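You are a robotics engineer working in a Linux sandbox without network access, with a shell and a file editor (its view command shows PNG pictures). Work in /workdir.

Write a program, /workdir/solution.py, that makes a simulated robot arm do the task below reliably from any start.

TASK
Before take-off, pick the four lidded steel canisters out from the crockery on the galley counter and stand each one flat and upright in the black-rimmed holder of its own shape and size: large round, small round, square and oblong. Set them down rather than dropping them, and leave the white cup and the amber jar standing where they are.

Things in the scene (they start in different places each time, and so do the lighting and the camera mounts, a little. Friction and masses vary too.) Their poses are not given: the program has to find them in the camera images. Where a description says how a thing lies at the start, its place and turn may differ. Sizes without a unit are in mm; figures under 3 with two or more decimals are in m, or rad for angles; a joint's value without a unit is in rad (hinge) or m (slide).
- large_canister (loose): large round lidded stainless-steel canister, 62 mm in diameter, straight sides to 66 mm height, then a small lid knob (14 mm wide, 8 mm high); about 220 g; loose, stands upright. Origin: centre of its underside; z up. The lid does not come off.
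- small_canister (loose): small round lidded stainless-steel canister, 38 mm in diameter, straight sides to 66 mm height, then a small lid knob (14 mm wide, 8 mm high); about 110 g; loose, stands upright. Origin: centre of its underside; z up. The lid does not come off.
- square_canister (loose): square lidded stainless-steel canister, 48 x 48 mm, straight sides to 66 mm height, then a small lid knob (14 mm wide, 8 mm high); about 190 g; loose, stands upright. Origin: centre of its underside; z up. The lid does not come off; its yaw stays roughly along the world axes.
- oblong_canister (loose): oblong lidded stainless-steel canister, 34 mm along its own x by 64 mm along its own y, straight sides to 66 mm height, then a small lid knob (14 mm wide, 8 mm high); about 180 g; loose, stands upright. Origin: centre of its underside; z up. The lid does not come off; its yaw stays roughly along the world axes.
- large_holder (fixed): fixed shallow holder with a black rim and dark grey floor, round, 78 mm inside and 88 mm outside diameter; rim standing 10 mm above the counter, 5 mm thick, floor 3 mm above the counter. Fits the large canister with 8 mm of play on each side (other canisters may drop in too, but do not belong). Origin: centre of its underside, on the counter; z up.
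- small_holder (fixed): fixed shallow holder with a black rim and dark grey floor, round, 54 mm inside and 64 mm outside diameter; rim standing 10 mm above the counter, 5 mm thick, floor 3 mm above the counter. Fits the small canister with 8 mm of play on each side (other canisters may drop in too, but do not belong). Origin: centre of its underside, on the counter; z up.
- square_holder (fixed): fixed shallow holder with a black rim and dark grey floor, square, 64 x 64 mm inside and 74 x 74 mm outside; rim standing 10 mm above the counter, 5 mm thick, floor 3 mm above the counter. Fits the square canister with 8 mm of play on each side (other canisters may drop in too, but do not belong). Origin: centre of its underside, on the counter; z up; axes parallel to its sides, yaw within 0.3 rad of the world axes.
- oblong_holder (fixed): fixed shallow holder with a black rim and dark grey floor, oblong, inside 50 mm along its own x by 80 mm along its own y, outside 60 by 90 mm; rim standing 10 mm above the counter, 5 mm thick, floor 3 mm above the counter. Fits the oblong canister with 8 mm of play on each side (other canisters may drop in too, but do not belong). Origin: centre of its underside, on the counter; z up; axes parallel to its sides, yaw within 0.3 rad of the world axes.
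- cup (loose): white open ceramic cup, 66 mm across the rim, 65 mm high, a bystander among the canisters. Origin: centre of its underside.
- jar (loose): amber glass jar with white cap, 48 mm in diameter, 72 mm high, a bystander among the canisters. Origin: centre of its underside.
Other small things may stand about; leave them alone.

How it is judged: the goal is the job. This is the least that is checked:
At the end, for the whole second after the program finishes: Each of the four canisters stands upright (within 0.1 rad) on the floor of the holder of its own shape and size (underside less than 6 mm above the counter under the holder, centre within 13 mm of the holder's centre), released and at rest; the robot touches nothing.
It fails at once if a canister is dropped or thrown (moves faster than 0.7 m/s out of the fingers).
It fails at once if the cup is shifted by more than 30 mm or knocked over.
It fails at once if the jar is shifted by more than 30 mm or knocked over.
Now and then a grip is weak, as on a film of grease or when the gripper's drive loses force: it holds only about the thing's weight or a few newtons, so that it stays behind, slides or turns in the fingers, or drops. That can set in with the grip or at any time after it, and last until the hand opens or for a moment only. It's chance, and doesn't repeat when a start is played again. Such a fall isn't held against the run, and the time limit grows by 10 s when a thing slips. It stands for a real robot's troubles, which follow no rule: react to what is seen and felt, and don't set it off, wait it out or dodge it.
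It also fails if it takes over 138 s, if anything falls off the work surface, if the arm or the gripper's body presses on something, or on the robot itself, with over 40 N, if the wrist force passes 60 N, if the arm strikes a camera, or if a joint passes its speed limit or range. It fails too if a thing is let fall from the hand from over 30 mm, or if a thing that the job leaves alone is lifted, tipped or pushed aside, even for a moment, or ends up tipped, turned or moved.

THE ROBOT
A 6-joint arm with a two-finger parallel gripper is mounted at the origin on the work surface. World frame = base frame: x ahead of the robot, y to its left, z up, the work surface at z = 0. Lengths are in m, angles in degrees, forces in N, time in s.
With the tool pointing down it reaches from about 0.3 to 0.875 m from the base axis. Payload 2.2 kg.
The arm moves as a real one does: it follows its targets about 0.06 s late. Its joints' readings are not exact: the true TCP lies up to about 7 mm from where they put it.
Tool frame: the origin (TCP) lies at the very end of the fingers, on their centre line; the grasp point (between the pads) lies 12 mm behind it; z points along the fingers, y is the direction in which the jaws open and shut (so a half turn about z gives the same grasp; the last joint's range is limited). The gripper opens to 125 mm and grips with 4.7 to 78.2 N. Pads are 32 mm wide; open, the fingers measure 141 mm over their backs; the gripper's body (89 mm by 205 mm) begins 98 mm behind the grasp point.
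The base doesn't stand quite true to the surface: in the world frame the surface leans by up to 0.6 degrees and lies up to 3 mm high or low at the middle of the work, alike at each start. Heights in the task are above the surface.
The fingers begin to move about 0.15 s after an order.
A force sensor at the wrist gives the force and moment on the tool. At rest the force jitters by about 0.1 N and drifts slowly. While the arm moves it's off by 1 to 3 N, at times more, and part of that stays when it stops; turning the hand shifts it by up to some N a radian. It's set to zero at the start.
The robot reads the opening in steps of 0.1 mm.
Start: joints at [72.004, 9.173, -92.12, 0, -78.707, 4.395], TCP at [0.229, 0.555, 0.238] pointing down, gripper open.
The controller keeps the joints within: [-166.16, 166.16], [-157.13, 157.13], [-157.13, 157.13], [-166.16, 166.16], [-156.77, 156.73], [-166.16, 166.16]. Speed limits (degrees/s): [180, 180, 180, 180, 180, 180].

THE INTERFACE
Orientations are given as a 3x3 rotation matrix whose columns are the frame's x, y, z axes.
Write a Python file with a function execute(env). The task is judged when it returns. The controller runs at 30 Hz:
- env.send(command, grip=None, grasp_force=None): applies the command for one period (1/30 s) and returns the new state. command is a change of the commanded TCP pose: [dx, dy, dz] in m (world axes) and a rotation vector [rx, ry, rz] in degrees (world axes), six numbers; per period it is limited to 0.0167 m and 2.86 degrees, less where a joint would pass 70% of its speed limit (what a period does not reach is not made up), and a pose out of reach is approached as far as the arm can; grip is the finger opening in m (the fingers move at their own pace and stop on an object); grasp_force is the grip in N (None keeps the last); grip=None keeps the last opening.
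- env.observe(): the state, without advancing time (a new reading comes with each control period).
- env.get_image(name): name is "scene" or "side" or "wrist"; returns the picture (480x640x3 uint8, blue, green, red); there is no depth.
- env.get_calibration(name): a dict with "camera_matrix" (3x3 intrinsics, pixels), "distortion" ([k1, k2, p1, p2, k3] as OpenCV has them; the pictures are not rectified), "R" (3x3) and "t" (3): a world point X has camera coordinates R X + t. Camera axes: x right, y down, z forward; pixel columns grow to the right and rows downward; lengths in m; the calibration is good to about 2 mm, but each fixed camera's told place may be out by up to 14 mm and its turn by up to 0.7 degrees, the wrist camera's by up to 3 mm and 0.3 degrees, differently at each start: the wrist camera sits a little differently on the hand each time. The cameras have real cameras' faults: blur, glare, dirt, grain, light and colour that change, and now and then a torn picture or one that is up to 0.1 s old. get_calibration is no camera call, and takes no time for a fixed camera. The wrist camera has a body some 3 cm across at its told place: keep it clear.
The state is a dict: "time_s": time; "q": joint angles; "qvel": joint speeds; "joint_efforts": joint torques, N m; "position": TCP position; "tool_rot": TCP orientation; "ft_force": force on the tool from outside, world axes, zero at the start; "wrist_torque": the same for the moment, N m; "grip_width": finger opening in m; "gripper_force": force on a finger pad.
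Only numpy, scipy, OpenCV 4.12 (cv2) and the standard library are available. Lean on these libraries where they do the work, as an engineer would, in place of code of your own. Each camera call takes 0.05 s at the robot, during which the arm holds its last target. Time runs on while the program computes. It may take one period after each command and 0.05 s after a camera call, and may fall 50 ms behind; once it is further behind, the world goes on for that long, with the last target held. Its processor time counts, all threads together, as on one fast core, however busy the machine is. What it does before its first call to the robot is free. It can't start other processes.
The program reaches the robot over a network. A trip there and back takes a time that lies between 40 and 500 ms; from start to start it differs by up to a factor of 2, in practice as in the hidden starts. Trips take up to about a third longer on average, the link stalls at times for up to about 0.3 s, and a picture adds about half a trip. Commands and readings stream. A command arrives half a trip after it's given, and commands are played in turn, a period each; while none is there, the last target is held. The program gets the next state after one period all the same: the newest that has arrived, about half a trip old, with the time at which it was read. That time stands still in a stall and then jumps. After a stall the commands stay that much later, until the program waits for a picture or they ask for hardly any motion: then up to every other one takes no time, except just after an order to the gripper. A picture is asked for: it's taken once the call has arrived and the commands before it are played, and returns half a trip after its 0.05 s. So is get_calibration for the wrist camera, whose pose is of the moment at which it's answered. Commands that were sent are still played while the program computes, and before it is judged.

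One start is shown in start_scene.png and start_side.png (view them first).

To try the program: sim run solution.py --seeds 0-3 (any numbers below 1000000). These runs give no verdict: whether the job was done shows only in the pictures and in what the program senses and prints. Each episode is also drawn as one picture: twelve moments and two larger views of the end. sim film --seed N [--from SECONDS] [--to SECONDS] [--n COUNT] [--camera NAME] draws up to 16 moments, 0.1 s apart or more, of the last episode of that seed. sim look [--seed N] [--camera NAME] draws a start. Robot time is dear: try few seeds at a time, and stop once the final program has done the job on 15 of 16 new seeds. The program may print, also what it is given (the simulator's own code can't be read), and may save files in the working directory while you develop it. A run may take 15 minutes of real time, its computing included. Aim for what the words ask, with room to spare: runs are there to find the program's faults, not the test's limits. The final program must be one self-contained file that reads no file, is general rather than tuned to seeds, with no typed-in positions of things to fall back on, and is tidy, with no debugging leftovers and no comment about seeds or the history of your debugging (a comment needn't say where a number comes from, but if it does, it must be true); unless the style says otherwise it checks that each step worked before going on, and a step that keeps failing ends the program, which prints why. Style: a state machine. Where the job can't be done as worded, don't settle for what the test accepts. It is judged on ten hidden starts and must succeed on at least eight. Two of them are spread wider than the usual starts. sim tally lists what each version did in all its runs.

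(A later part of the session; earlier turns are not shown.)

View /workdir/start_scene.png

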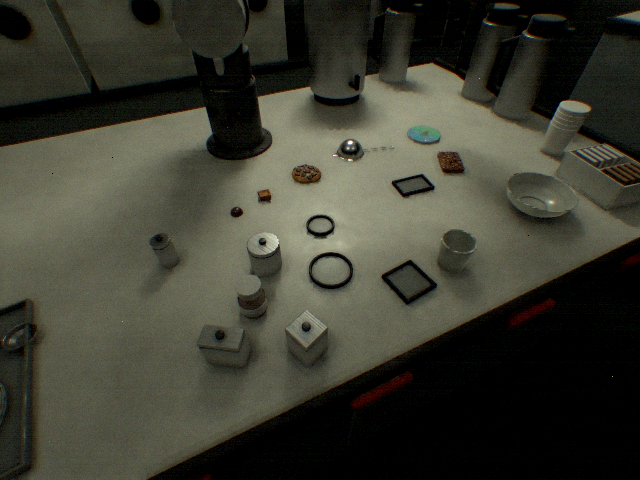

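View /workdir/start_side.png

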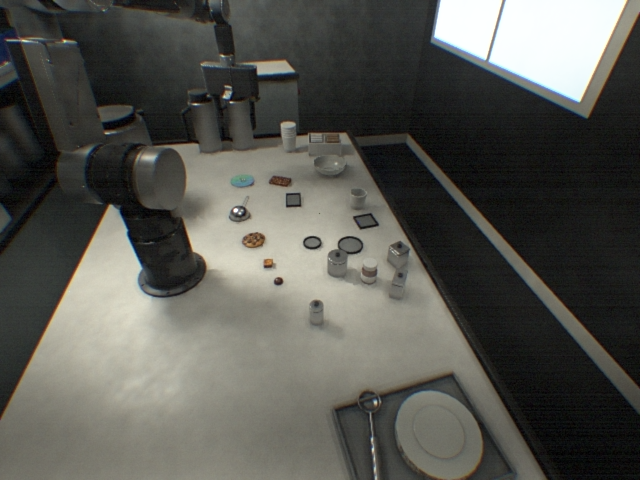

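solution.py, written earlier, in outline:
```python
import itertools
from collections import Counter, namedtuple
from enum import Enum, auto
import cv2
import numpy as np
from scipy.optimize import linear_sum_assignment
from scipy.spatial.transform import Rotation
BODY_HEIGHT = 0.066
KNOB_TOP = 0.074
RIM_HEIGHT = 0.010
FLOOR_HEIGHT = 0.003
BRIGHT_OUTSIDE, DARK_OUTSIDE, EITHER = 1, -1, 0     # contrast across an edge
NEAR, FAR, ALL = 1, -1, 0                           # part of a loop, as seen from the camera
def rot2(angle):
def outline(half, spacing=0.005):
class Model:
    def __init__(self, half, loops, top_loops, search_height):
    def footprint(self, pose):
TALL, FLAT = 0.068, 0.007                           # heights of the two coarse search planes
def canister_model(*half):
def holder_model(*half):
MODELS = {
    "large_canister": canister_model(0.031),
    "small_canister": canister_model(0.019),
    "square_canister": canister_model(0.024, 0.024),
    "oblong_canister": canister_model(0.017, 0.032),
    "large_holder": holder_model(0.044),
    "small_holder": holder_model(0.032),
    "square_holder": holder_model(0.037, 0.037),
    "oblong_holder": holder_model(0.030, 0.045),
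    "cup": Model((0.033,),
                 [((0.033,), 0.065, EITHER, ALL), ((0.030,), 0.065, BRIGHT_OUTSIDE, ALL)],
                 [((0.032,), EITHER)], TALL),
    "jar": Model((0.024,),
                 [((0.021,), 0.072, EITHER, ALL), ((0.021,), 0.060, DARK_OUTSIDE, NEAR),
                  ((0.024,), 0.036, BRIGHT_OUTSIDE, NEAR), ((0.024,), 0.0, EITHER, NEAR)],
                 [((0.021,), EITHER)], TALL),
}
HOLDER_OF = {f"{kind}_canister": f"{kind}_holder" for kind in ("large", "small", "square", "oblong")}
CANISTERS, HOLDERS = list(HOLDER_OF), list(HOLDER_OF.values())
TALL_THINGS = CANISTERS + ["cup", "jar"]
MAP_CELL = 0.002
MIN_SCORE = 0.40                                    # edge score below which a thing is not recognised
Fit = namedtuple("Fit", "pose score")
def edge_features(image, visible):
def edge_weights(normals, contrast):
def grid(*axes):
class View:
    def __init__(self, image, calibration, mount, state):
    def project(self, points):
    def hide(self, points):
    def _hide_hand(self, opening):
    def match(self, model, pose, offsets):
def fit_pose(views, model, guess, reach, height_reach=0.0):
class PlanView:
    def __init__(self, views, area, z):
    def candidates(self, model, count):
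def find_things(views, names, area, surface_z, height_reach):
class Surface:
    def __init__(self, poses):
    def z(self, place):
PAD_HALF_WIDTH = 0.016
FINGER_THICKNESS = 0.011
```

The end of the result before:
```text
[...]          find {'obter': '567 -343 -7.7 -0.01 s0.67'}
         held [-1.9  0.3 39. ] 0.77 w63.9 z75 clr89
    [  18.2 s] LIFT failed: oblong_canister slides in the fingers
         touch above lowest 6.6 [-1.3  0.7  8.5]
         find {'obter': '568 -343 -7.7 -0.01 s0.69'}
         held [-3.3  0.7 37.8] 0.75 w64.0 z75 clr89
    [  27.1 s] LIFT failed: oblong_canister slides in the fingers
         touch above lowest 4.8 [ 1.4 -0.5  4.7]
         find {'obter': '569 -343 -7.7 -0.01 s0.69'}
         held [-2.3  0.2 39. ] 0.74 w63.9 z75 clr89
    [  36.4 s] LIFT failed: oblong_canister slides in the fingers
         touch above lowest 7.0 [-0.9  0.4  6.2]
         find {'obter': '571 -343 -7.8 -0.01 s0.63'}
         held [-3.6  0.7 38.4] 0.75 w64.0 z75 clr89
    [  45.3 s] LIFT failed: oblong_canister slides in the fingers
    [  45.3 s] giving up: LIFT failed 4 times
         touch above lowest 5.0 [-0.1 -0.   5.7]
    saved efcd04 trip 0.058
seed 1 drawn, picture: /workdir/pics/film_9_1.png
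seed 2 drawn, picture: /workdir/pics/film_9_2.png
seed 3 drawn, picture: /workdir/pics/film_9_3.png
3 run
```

```bash
cd /workdir; cat > dev/lib.py <<'E'
import sys,pickle,time,glob; sys.path.insert(0,'/workdir')
from solution import *
np.set_printoptions(precision=4,suppress=True,linewidth=170)
def load(tag):
    d=pickle.load(open(f'/workdir/data/r_{tag}.pkl','rb'))
    d['views']=[View(im,d['cal'],d['mount'],s) for st,n,im,s,p in d['shots']]
    return d
def draw(v,things,sc=1):
    im=cv2.resize(v.image,None,fx=sc,fy=sc,interpolation=cv2.INTER_CUBIC); im=cv2.convertScaleAbs(im,alpha=1.3)
    cs,_=cv2.findContours(v.mask.copy(),cv2.RETR_LIST,cv2.CHAIN_APPROX_SIMPLE); cv2.drawContours(im,[c*sc for c in cs],-1,(255,0,0))
    for n,p in things.items():
        m=MODELS[n];T=rot2(p[3]);P=np.c_[m.points[:,:2]@T.T,m.points[:,2]]+p[:3]
        f=np.sum((v.centre-P)[:,:2]*(m.normals@T.T),1)*m.part>=0
        for u in v.project(P[f]): cv2.circle(im,tuple(np.round((u+.5)*sc-.5).astype(int)),sc-1,(0,0,255),-1)
    return im
def tile(ims,n,f):
    ims=ims+[0*ims[0]]*(-len(ims)%n); cv2.imwrite(f,np.vstack([np.hstack(ims[i:i+n]) for i in range(0,len(ims),n)]))
E
cat > dev/t2.py <<'E'
from lib import *
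d=load('951295'); tile([draw(v,d['poses']) for v in d['views'][:6]],3,'data/a.png')
V=d['views'][:6]
for n in('cup','jar'):
    print(n,fit_pose(V,MODELS[n],d['poses'][n],.004,.006),np.array(PlanView(V,SURVEY_AREA,0.062).candidates(MODELS[n],10))[:,:2].tolist())
ims=[]
for tag in('951295','b3fea5','efcd04'):
    d=load(tag)
    for (st,n,*_),v in list(zip(d['shots'],d['views'])):
        if st in('LIFT','ALIGN') and len(ims)<6 and (st,n) not in [i[0] for i in ims]:
            s=v.tool_rot; yaw=np.arctan2(s[1,0],s[0,0])
            f=fit_pose([v],MODELS[n],np.r_[v.tcp-[0,0,.034],yaw],.007,.009); ims.append(((st,n),draw(v,{n:f.pose},2)[330:850,400:1000]))
tile([i[1] for i in ims],2,'data/b.png')
E
python3 dev/t2.py
```

View /workdir/data/a.png

View /workdir/data/b.png

```text
cup Fit(pose=array([ 0.4739,  0.2564, -0.0034,  0.    ]), score=np.float64(0.5235593747758901)) [[0.47800000000000004, 0.256], [0.5640000000000001, 0.026000000000000023], [0.68, -0.10999999999999999], [0.43800000000000006, -0.018000000000000016], [0.68, -0.138], [0.402, 0.476], [0.5700000000000001, -0.20600000000000002], [0.466, -0.16999999999999998], [0.504, -0.314], [0.694, 0.02400000000000002]]
jar Fit(pose=array([ 0.6211,  0.2374, -0.0028,  0.    ]), score=np.float64(0.6174601396565348)) [[0.508, -0.32599999999999996], [0.48, 0.246], [0.5740000000000001, 0.03200000000000003], [0.56, 0.016000000000000014], [0.43000000000000005, 0.18000000000000005], [0.622, 0.24], [0.454, -0.18], [0.514, -0.306], [0.504, -0.478], [0.42400000000000004, 0.0]]
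```

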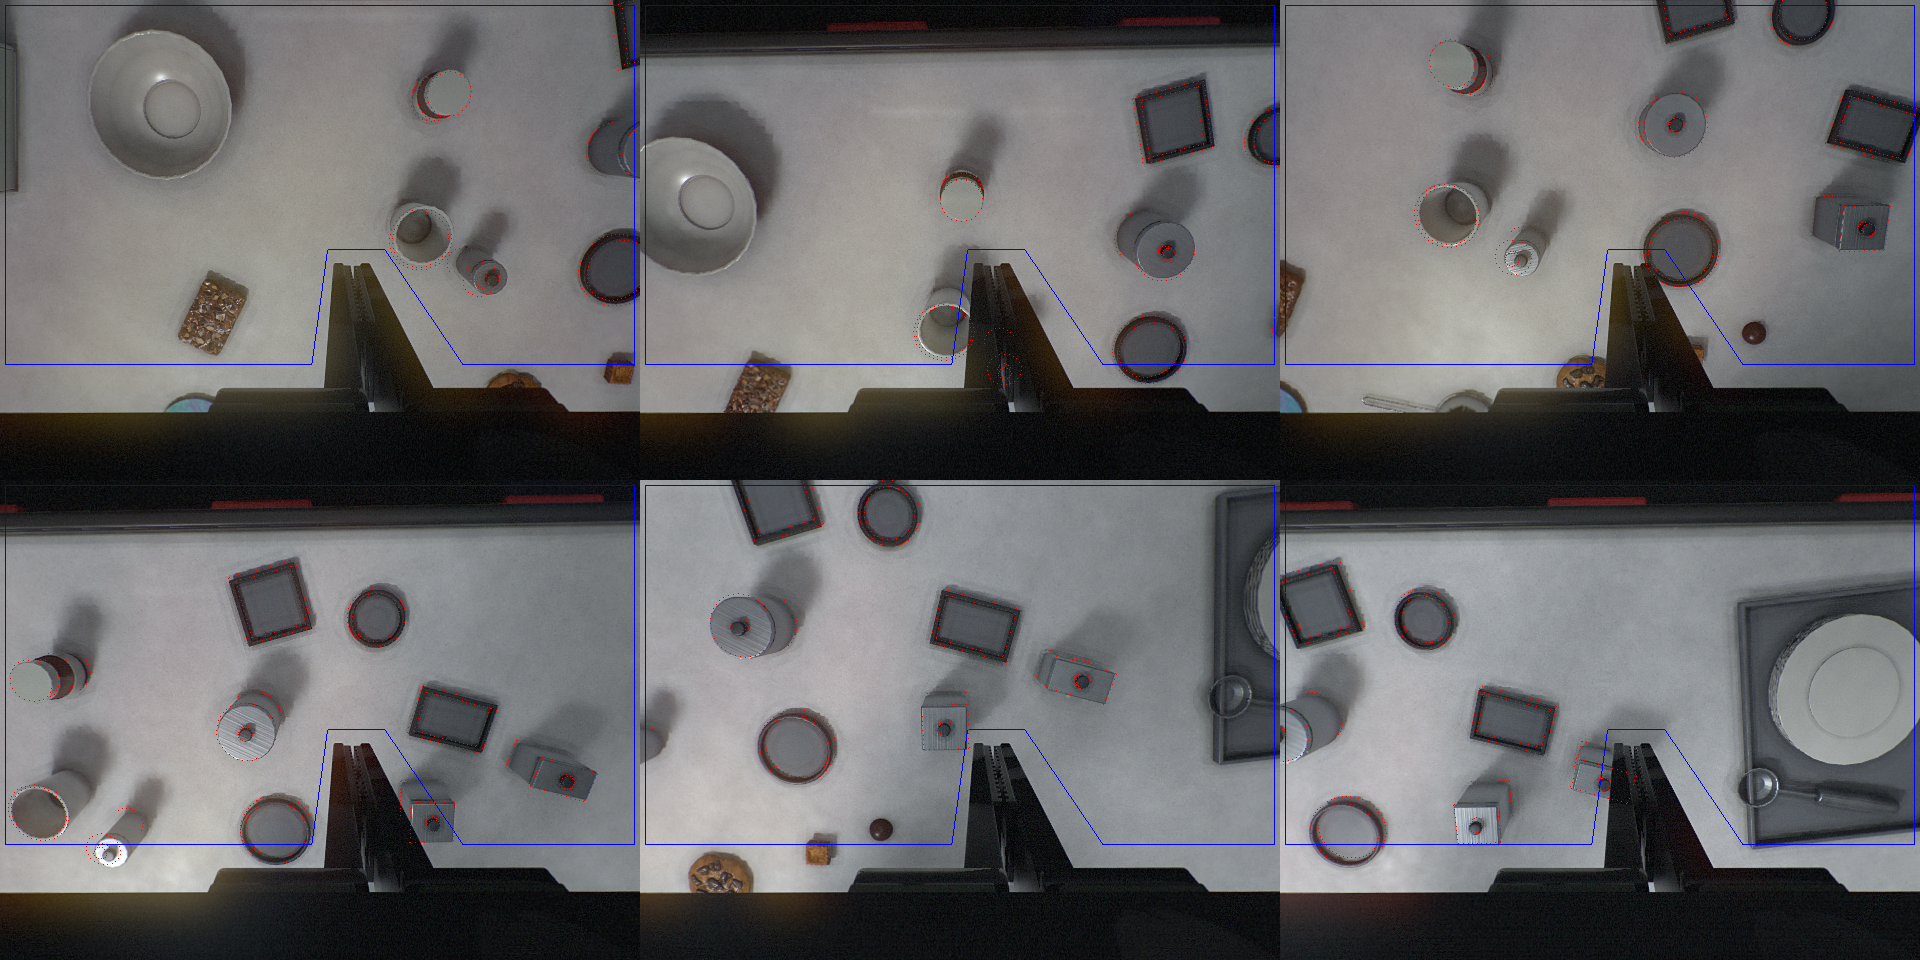

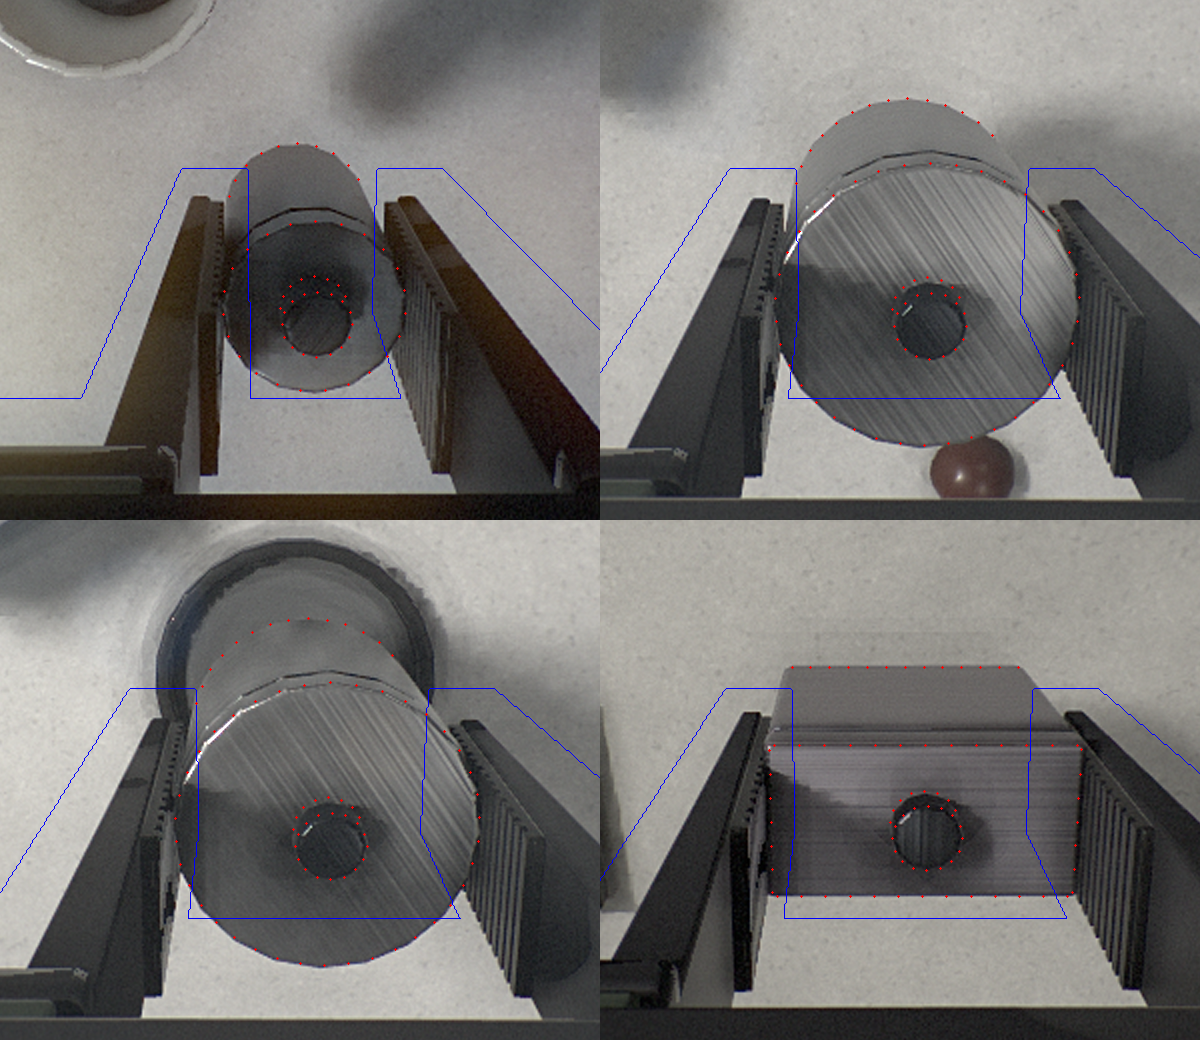

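```bash
cd /workdir; cat > dev/t3.py <<'E'
from lib import *
D=[load(t) for t in('951295','b3fea5','efcd04')]
def ev(name,m):
    r=[fit_pose(d['views'][:6],m,d['shots'][12 if d is D[0] else 6][4][name],.003,.006) for d in D]
    return np.mean([f.score for f in r]).round(3),np.round([(f.pose[2]-Surface([d['poses'][h] for h in HOLDERS]).z(f.pose))*1e3 for f,d in zip(r,D)],1)
for ro in(.031,.032,.033):
  for ri in(.028,.029,.030):
    print('cup',ro,ri,ev('cup',Model((.033,),[((ro,),.065,EITHER,ALL),((ri,),.065,BRIGHT_OUTSIDE,ALL)],[],TALL)),ev('cup',Model((.033,),[((ro,),.065,DARK_OUTSIDE,ALL),((ri,),.065,BRIGHT_OUTSIDE,ALL)],[],TALL)))
for rb in(.022,.024,.026,.028,.03):
    print('cupbase',rb,ev('cup',Model((.033,),[((.032,),.065,EITHER,ALL),((.029,),.065,BRIGHT_OUTSIDE,ALL),((rb,),0,EITHER,NEAR)],[],TALL)))
def jar(rc=.021,zc=.06,zl=.036,zb=0,rb=.024): return Model((.024,),[((rc,),.072,EITHER,ALL),((rc,),zc,DARK_OUTSIDE,NEAR),((rb,),zl,BRIGHT_OUTSIDE,NEAR),((rb,),zb,EITHER,NEAR)],[],TALL)
for k,vs in dict(rc=(.02,.021,.022),zc=(.054,.057,.06,.063),zl=(.03,.033,.036,.039,.042),zb=(0,.004,.008,.012),rb=(.023,.024,.025)).items():
    for v in vs: print('jar',k,v,ev('jar',jar(**{k:v})))
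# in-hand pictures: each loop's own best size at the known height
def can(half,ins,kr,kz,kb):
    lid=tuple(h-ins for h in half)
    return Model(half,[(lid,.066,EITHER,ALL),(half,0,EITHER,NEAR),((kr,),kz,EITHER,ALL),((kr,),kz,1,FAR),((kr,),kb,1,NEAR)],[],TALL)
S=[(n,v) for d in D for (st,n,*_),v in list(zip(d['shots'],d['views'])) if st in('LIFT','ALIGN')][::2]
for p in [(0,.007,.074,.066),(.0005,.007,.074,.066),(.001,.007,.074,.066),(.0005,.0065,.074,.066),(.0005,.0065,.074,.07),(.0005,.0065,.075,.07),(.0005,.0067,.074,.068),(.0005,.0063,.074,.07)]:
    r=[(fit_pose([v],can(MODELS[n].half,*p),np.r_[v.tcp-[0,0,.034],np.arctan2(v.tool_rot[1,0],v.tool_rot[0,0])],.007,.009),v) for n,v in S]
    print(p,np.round([f.score for f,v in r],2),np.round([(v.tcp-f.pose[:3])[2]*1e3 for f,v in r],1),[ev(n,can(MODELS[n].half,*p))[0].item() for n in CANISTERS])
E
python3 dev/t3.py
```

```text
cup 0.031 0.028 (np.float64(0.752), array([2.2, 3.4, 4.7])) (np.float64(0.431), array([2.2, 2.9, 4.9]))
cup 0.031 0.029 (np.float64(0.757), array([2.2, 3.2, 4.1])) (np.float64(0.422), array([2.2, 3.1, 4.4]))
cup 0.031 0.03 (np.float64(0.643), array([1.8, 2.8, 3.6])) (np.float64(0.275), array([2.2, 2.7, 4.1]))
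cup 0.032 0.028 (np.float64(0.7), array([2. , 3.1, 4.2])) (np.float64(0.619), array([2.5, 2.8, 4.3]))
cup 0.032 0.029 (np.float64(0.714), array([1.8, 2.4, 3.6])) (np.float64(0.626), array([2.5, 3.1, 4.5]))
cup 0.032 0.03 (np.float64(0.599), array([1. , 2.4, 3.4])) (np.float64(0.498), array([2.2, 2.8, 4.5]))
cup 0.033 0.028 (np.float64(0.626), array([2.2, 3.2, 3.8])) (np.float64(0.64), array([3.3, 3.1, 4.5]))
cup 0.033 0.029 (np.float64(0.646), array([2.2, 2.4, 3.4])) (np.float64(0.65), array([3.3, 3.2, 4.4]))
cup 0.033 0.03 (np.float64(0.531), array([-0.1,  2.4,  3.3])) (np.float64(0.546), array([3.6, 2.4, 3.8]))
cupbase 0.022 (np.float64(0.678), array([2.2, 2.4, 3.8]))
cupbase 0.024 (np.float64(0.686), array([1.8, 2.4, 3.7]))
cupbase 0.026 (np.float64(0.672), array([1.9, 2.4, 4.2]))
cupbase 0.028 (np.float64(0.653), array([2.2, 2.4, 3.8]))
cupbase 0.03 (np.float64(0.66), array([2. , 2.4, 3.6]))
jar rc 0.02 (np.float64(0.658), array([1.2, 0.6, 2.8]))
jar rc 0.021 (np.float64(0.678), array([1.9, 1.3, 3.4]))
jar rc 0.022 (np.float64(0.663), array([2.3, 2.6, 3.7]))
jar zc 0.054 (np.float64(0.676), array([3.3, 3.6, 5.1]))
jar zc 0.057 (np.float64(0.695), array([2.3, 2.9, 4.3]))
jar zc 0.06 (np.float64(0.678), array([1.9, 1.3, 3.4]))
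jar zc 0.063 (np.float64(0.632), array([ 1.3, -0.1,  3.4]))
jar zl 0.03 (np.float64(0.621), array([4.1, 3.8, 5.8]))
jar zl 0.033 (np.float64(0.667), array([3.4, 2.8, 4.4]))
jar zl 0.036 (np.float64(0.678), array([1.9, 1.3, 3.4]))
jar zl 0.039 (np.float64(0.654), array([0.4, 0.1, 2. ]))
jar zl 0.042 (np.float64(0.606), array([-1.1, -1.7,  1.5]))
jar zb 0 (np.float64(0.678), array([1.9, 1.3, 3.4]))
jar zb 0.004 (np.float64(0.695), array([1.5, 1. , 2.1]))
jar zb 0.008 (np.float64(0.686), array([ 1.6, -0.1,  3.1]))
jar zb 0.012 (np.float64(0.7), array([1.9, 2. , 2.7]))
jar rb 0.023 (np.float64(0.673), array([0. , 0.6, 2. ]))
jar rb 0.024 (np.float64(0.678), array([1.9, 1.3, 3.4]))
jar rb 0.025 (np.float64(0.656), array([3.1, 2.4, 4.5]))
(0, 0.007, 0.074, 0.066) [0.61 0.65 0.65 0.54 0.56 0.77 0.74] [37.4 38.  34.7 37.4 37.3 39.1 39.6] [0.679, 0.658, 0.611, 0.603]
(0.0005, 0.007, 0.074, 0.066) [0.57 0.63 0.65 0.51 0.52 0.78 0.74] [36.3 35.6 35.4 36.2 35.8 37.4 37.7] [0.699, 0.668, 0.62, 0.617]
(0.001, 0.007, 0.074, 0.066) [0.53 0.58 0.66 0.45 0.48 0.73 0.7 ] [36.6 36.1 35.1 34.1 37.6 35.  36.7] [0.71, 0.673, 0.619, 0.614]
(0.0005, 0.0065, 0.074, 0.066) [0.57 0.6  0.71 0.58 0.56 0.82 0.8 ] [34.  34.  33.4 35.4 35.5 35.2 36.4] [0.689, 0.659, 0.617, 0.611]
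(0.0005, 0.0065, 0.074, 0.07) [0.62 0.67 0.66 0.64 0.63 0.78 0.76] [34.8 35.1 33.  35.4 35.1 35.5 36. ] [0.675, 0.642, 0.588, 0.594]
(0.0005, 0.0065, 0.075, 0.07) [0.57 0.64 0.66 0.59 0.58 0.78 0.75] [36.  35.9 34.3 36.3 36.3 36.4 37. ] [0.678, 0.644, 0.588, 0.593]
(0.0005, 0.0067, 0.074, 0.068) [0.56 0.59 0.69 0.58 0.55 0.82 0.8 ] [35.2 34.7 34.  35.9 36.4 35.9 37. ] [0.691, 0.658, 0.607, 0.61]
(0.0005, 0.0063, 0.074, 0.07) [0.63 0.66 0.65 0.65 0.63 0.74 0.72] [34.4 33.7 32.2 34.3 34.7 34.7 35.3] [0.664, 0.63, 0.574, 0.585]
```

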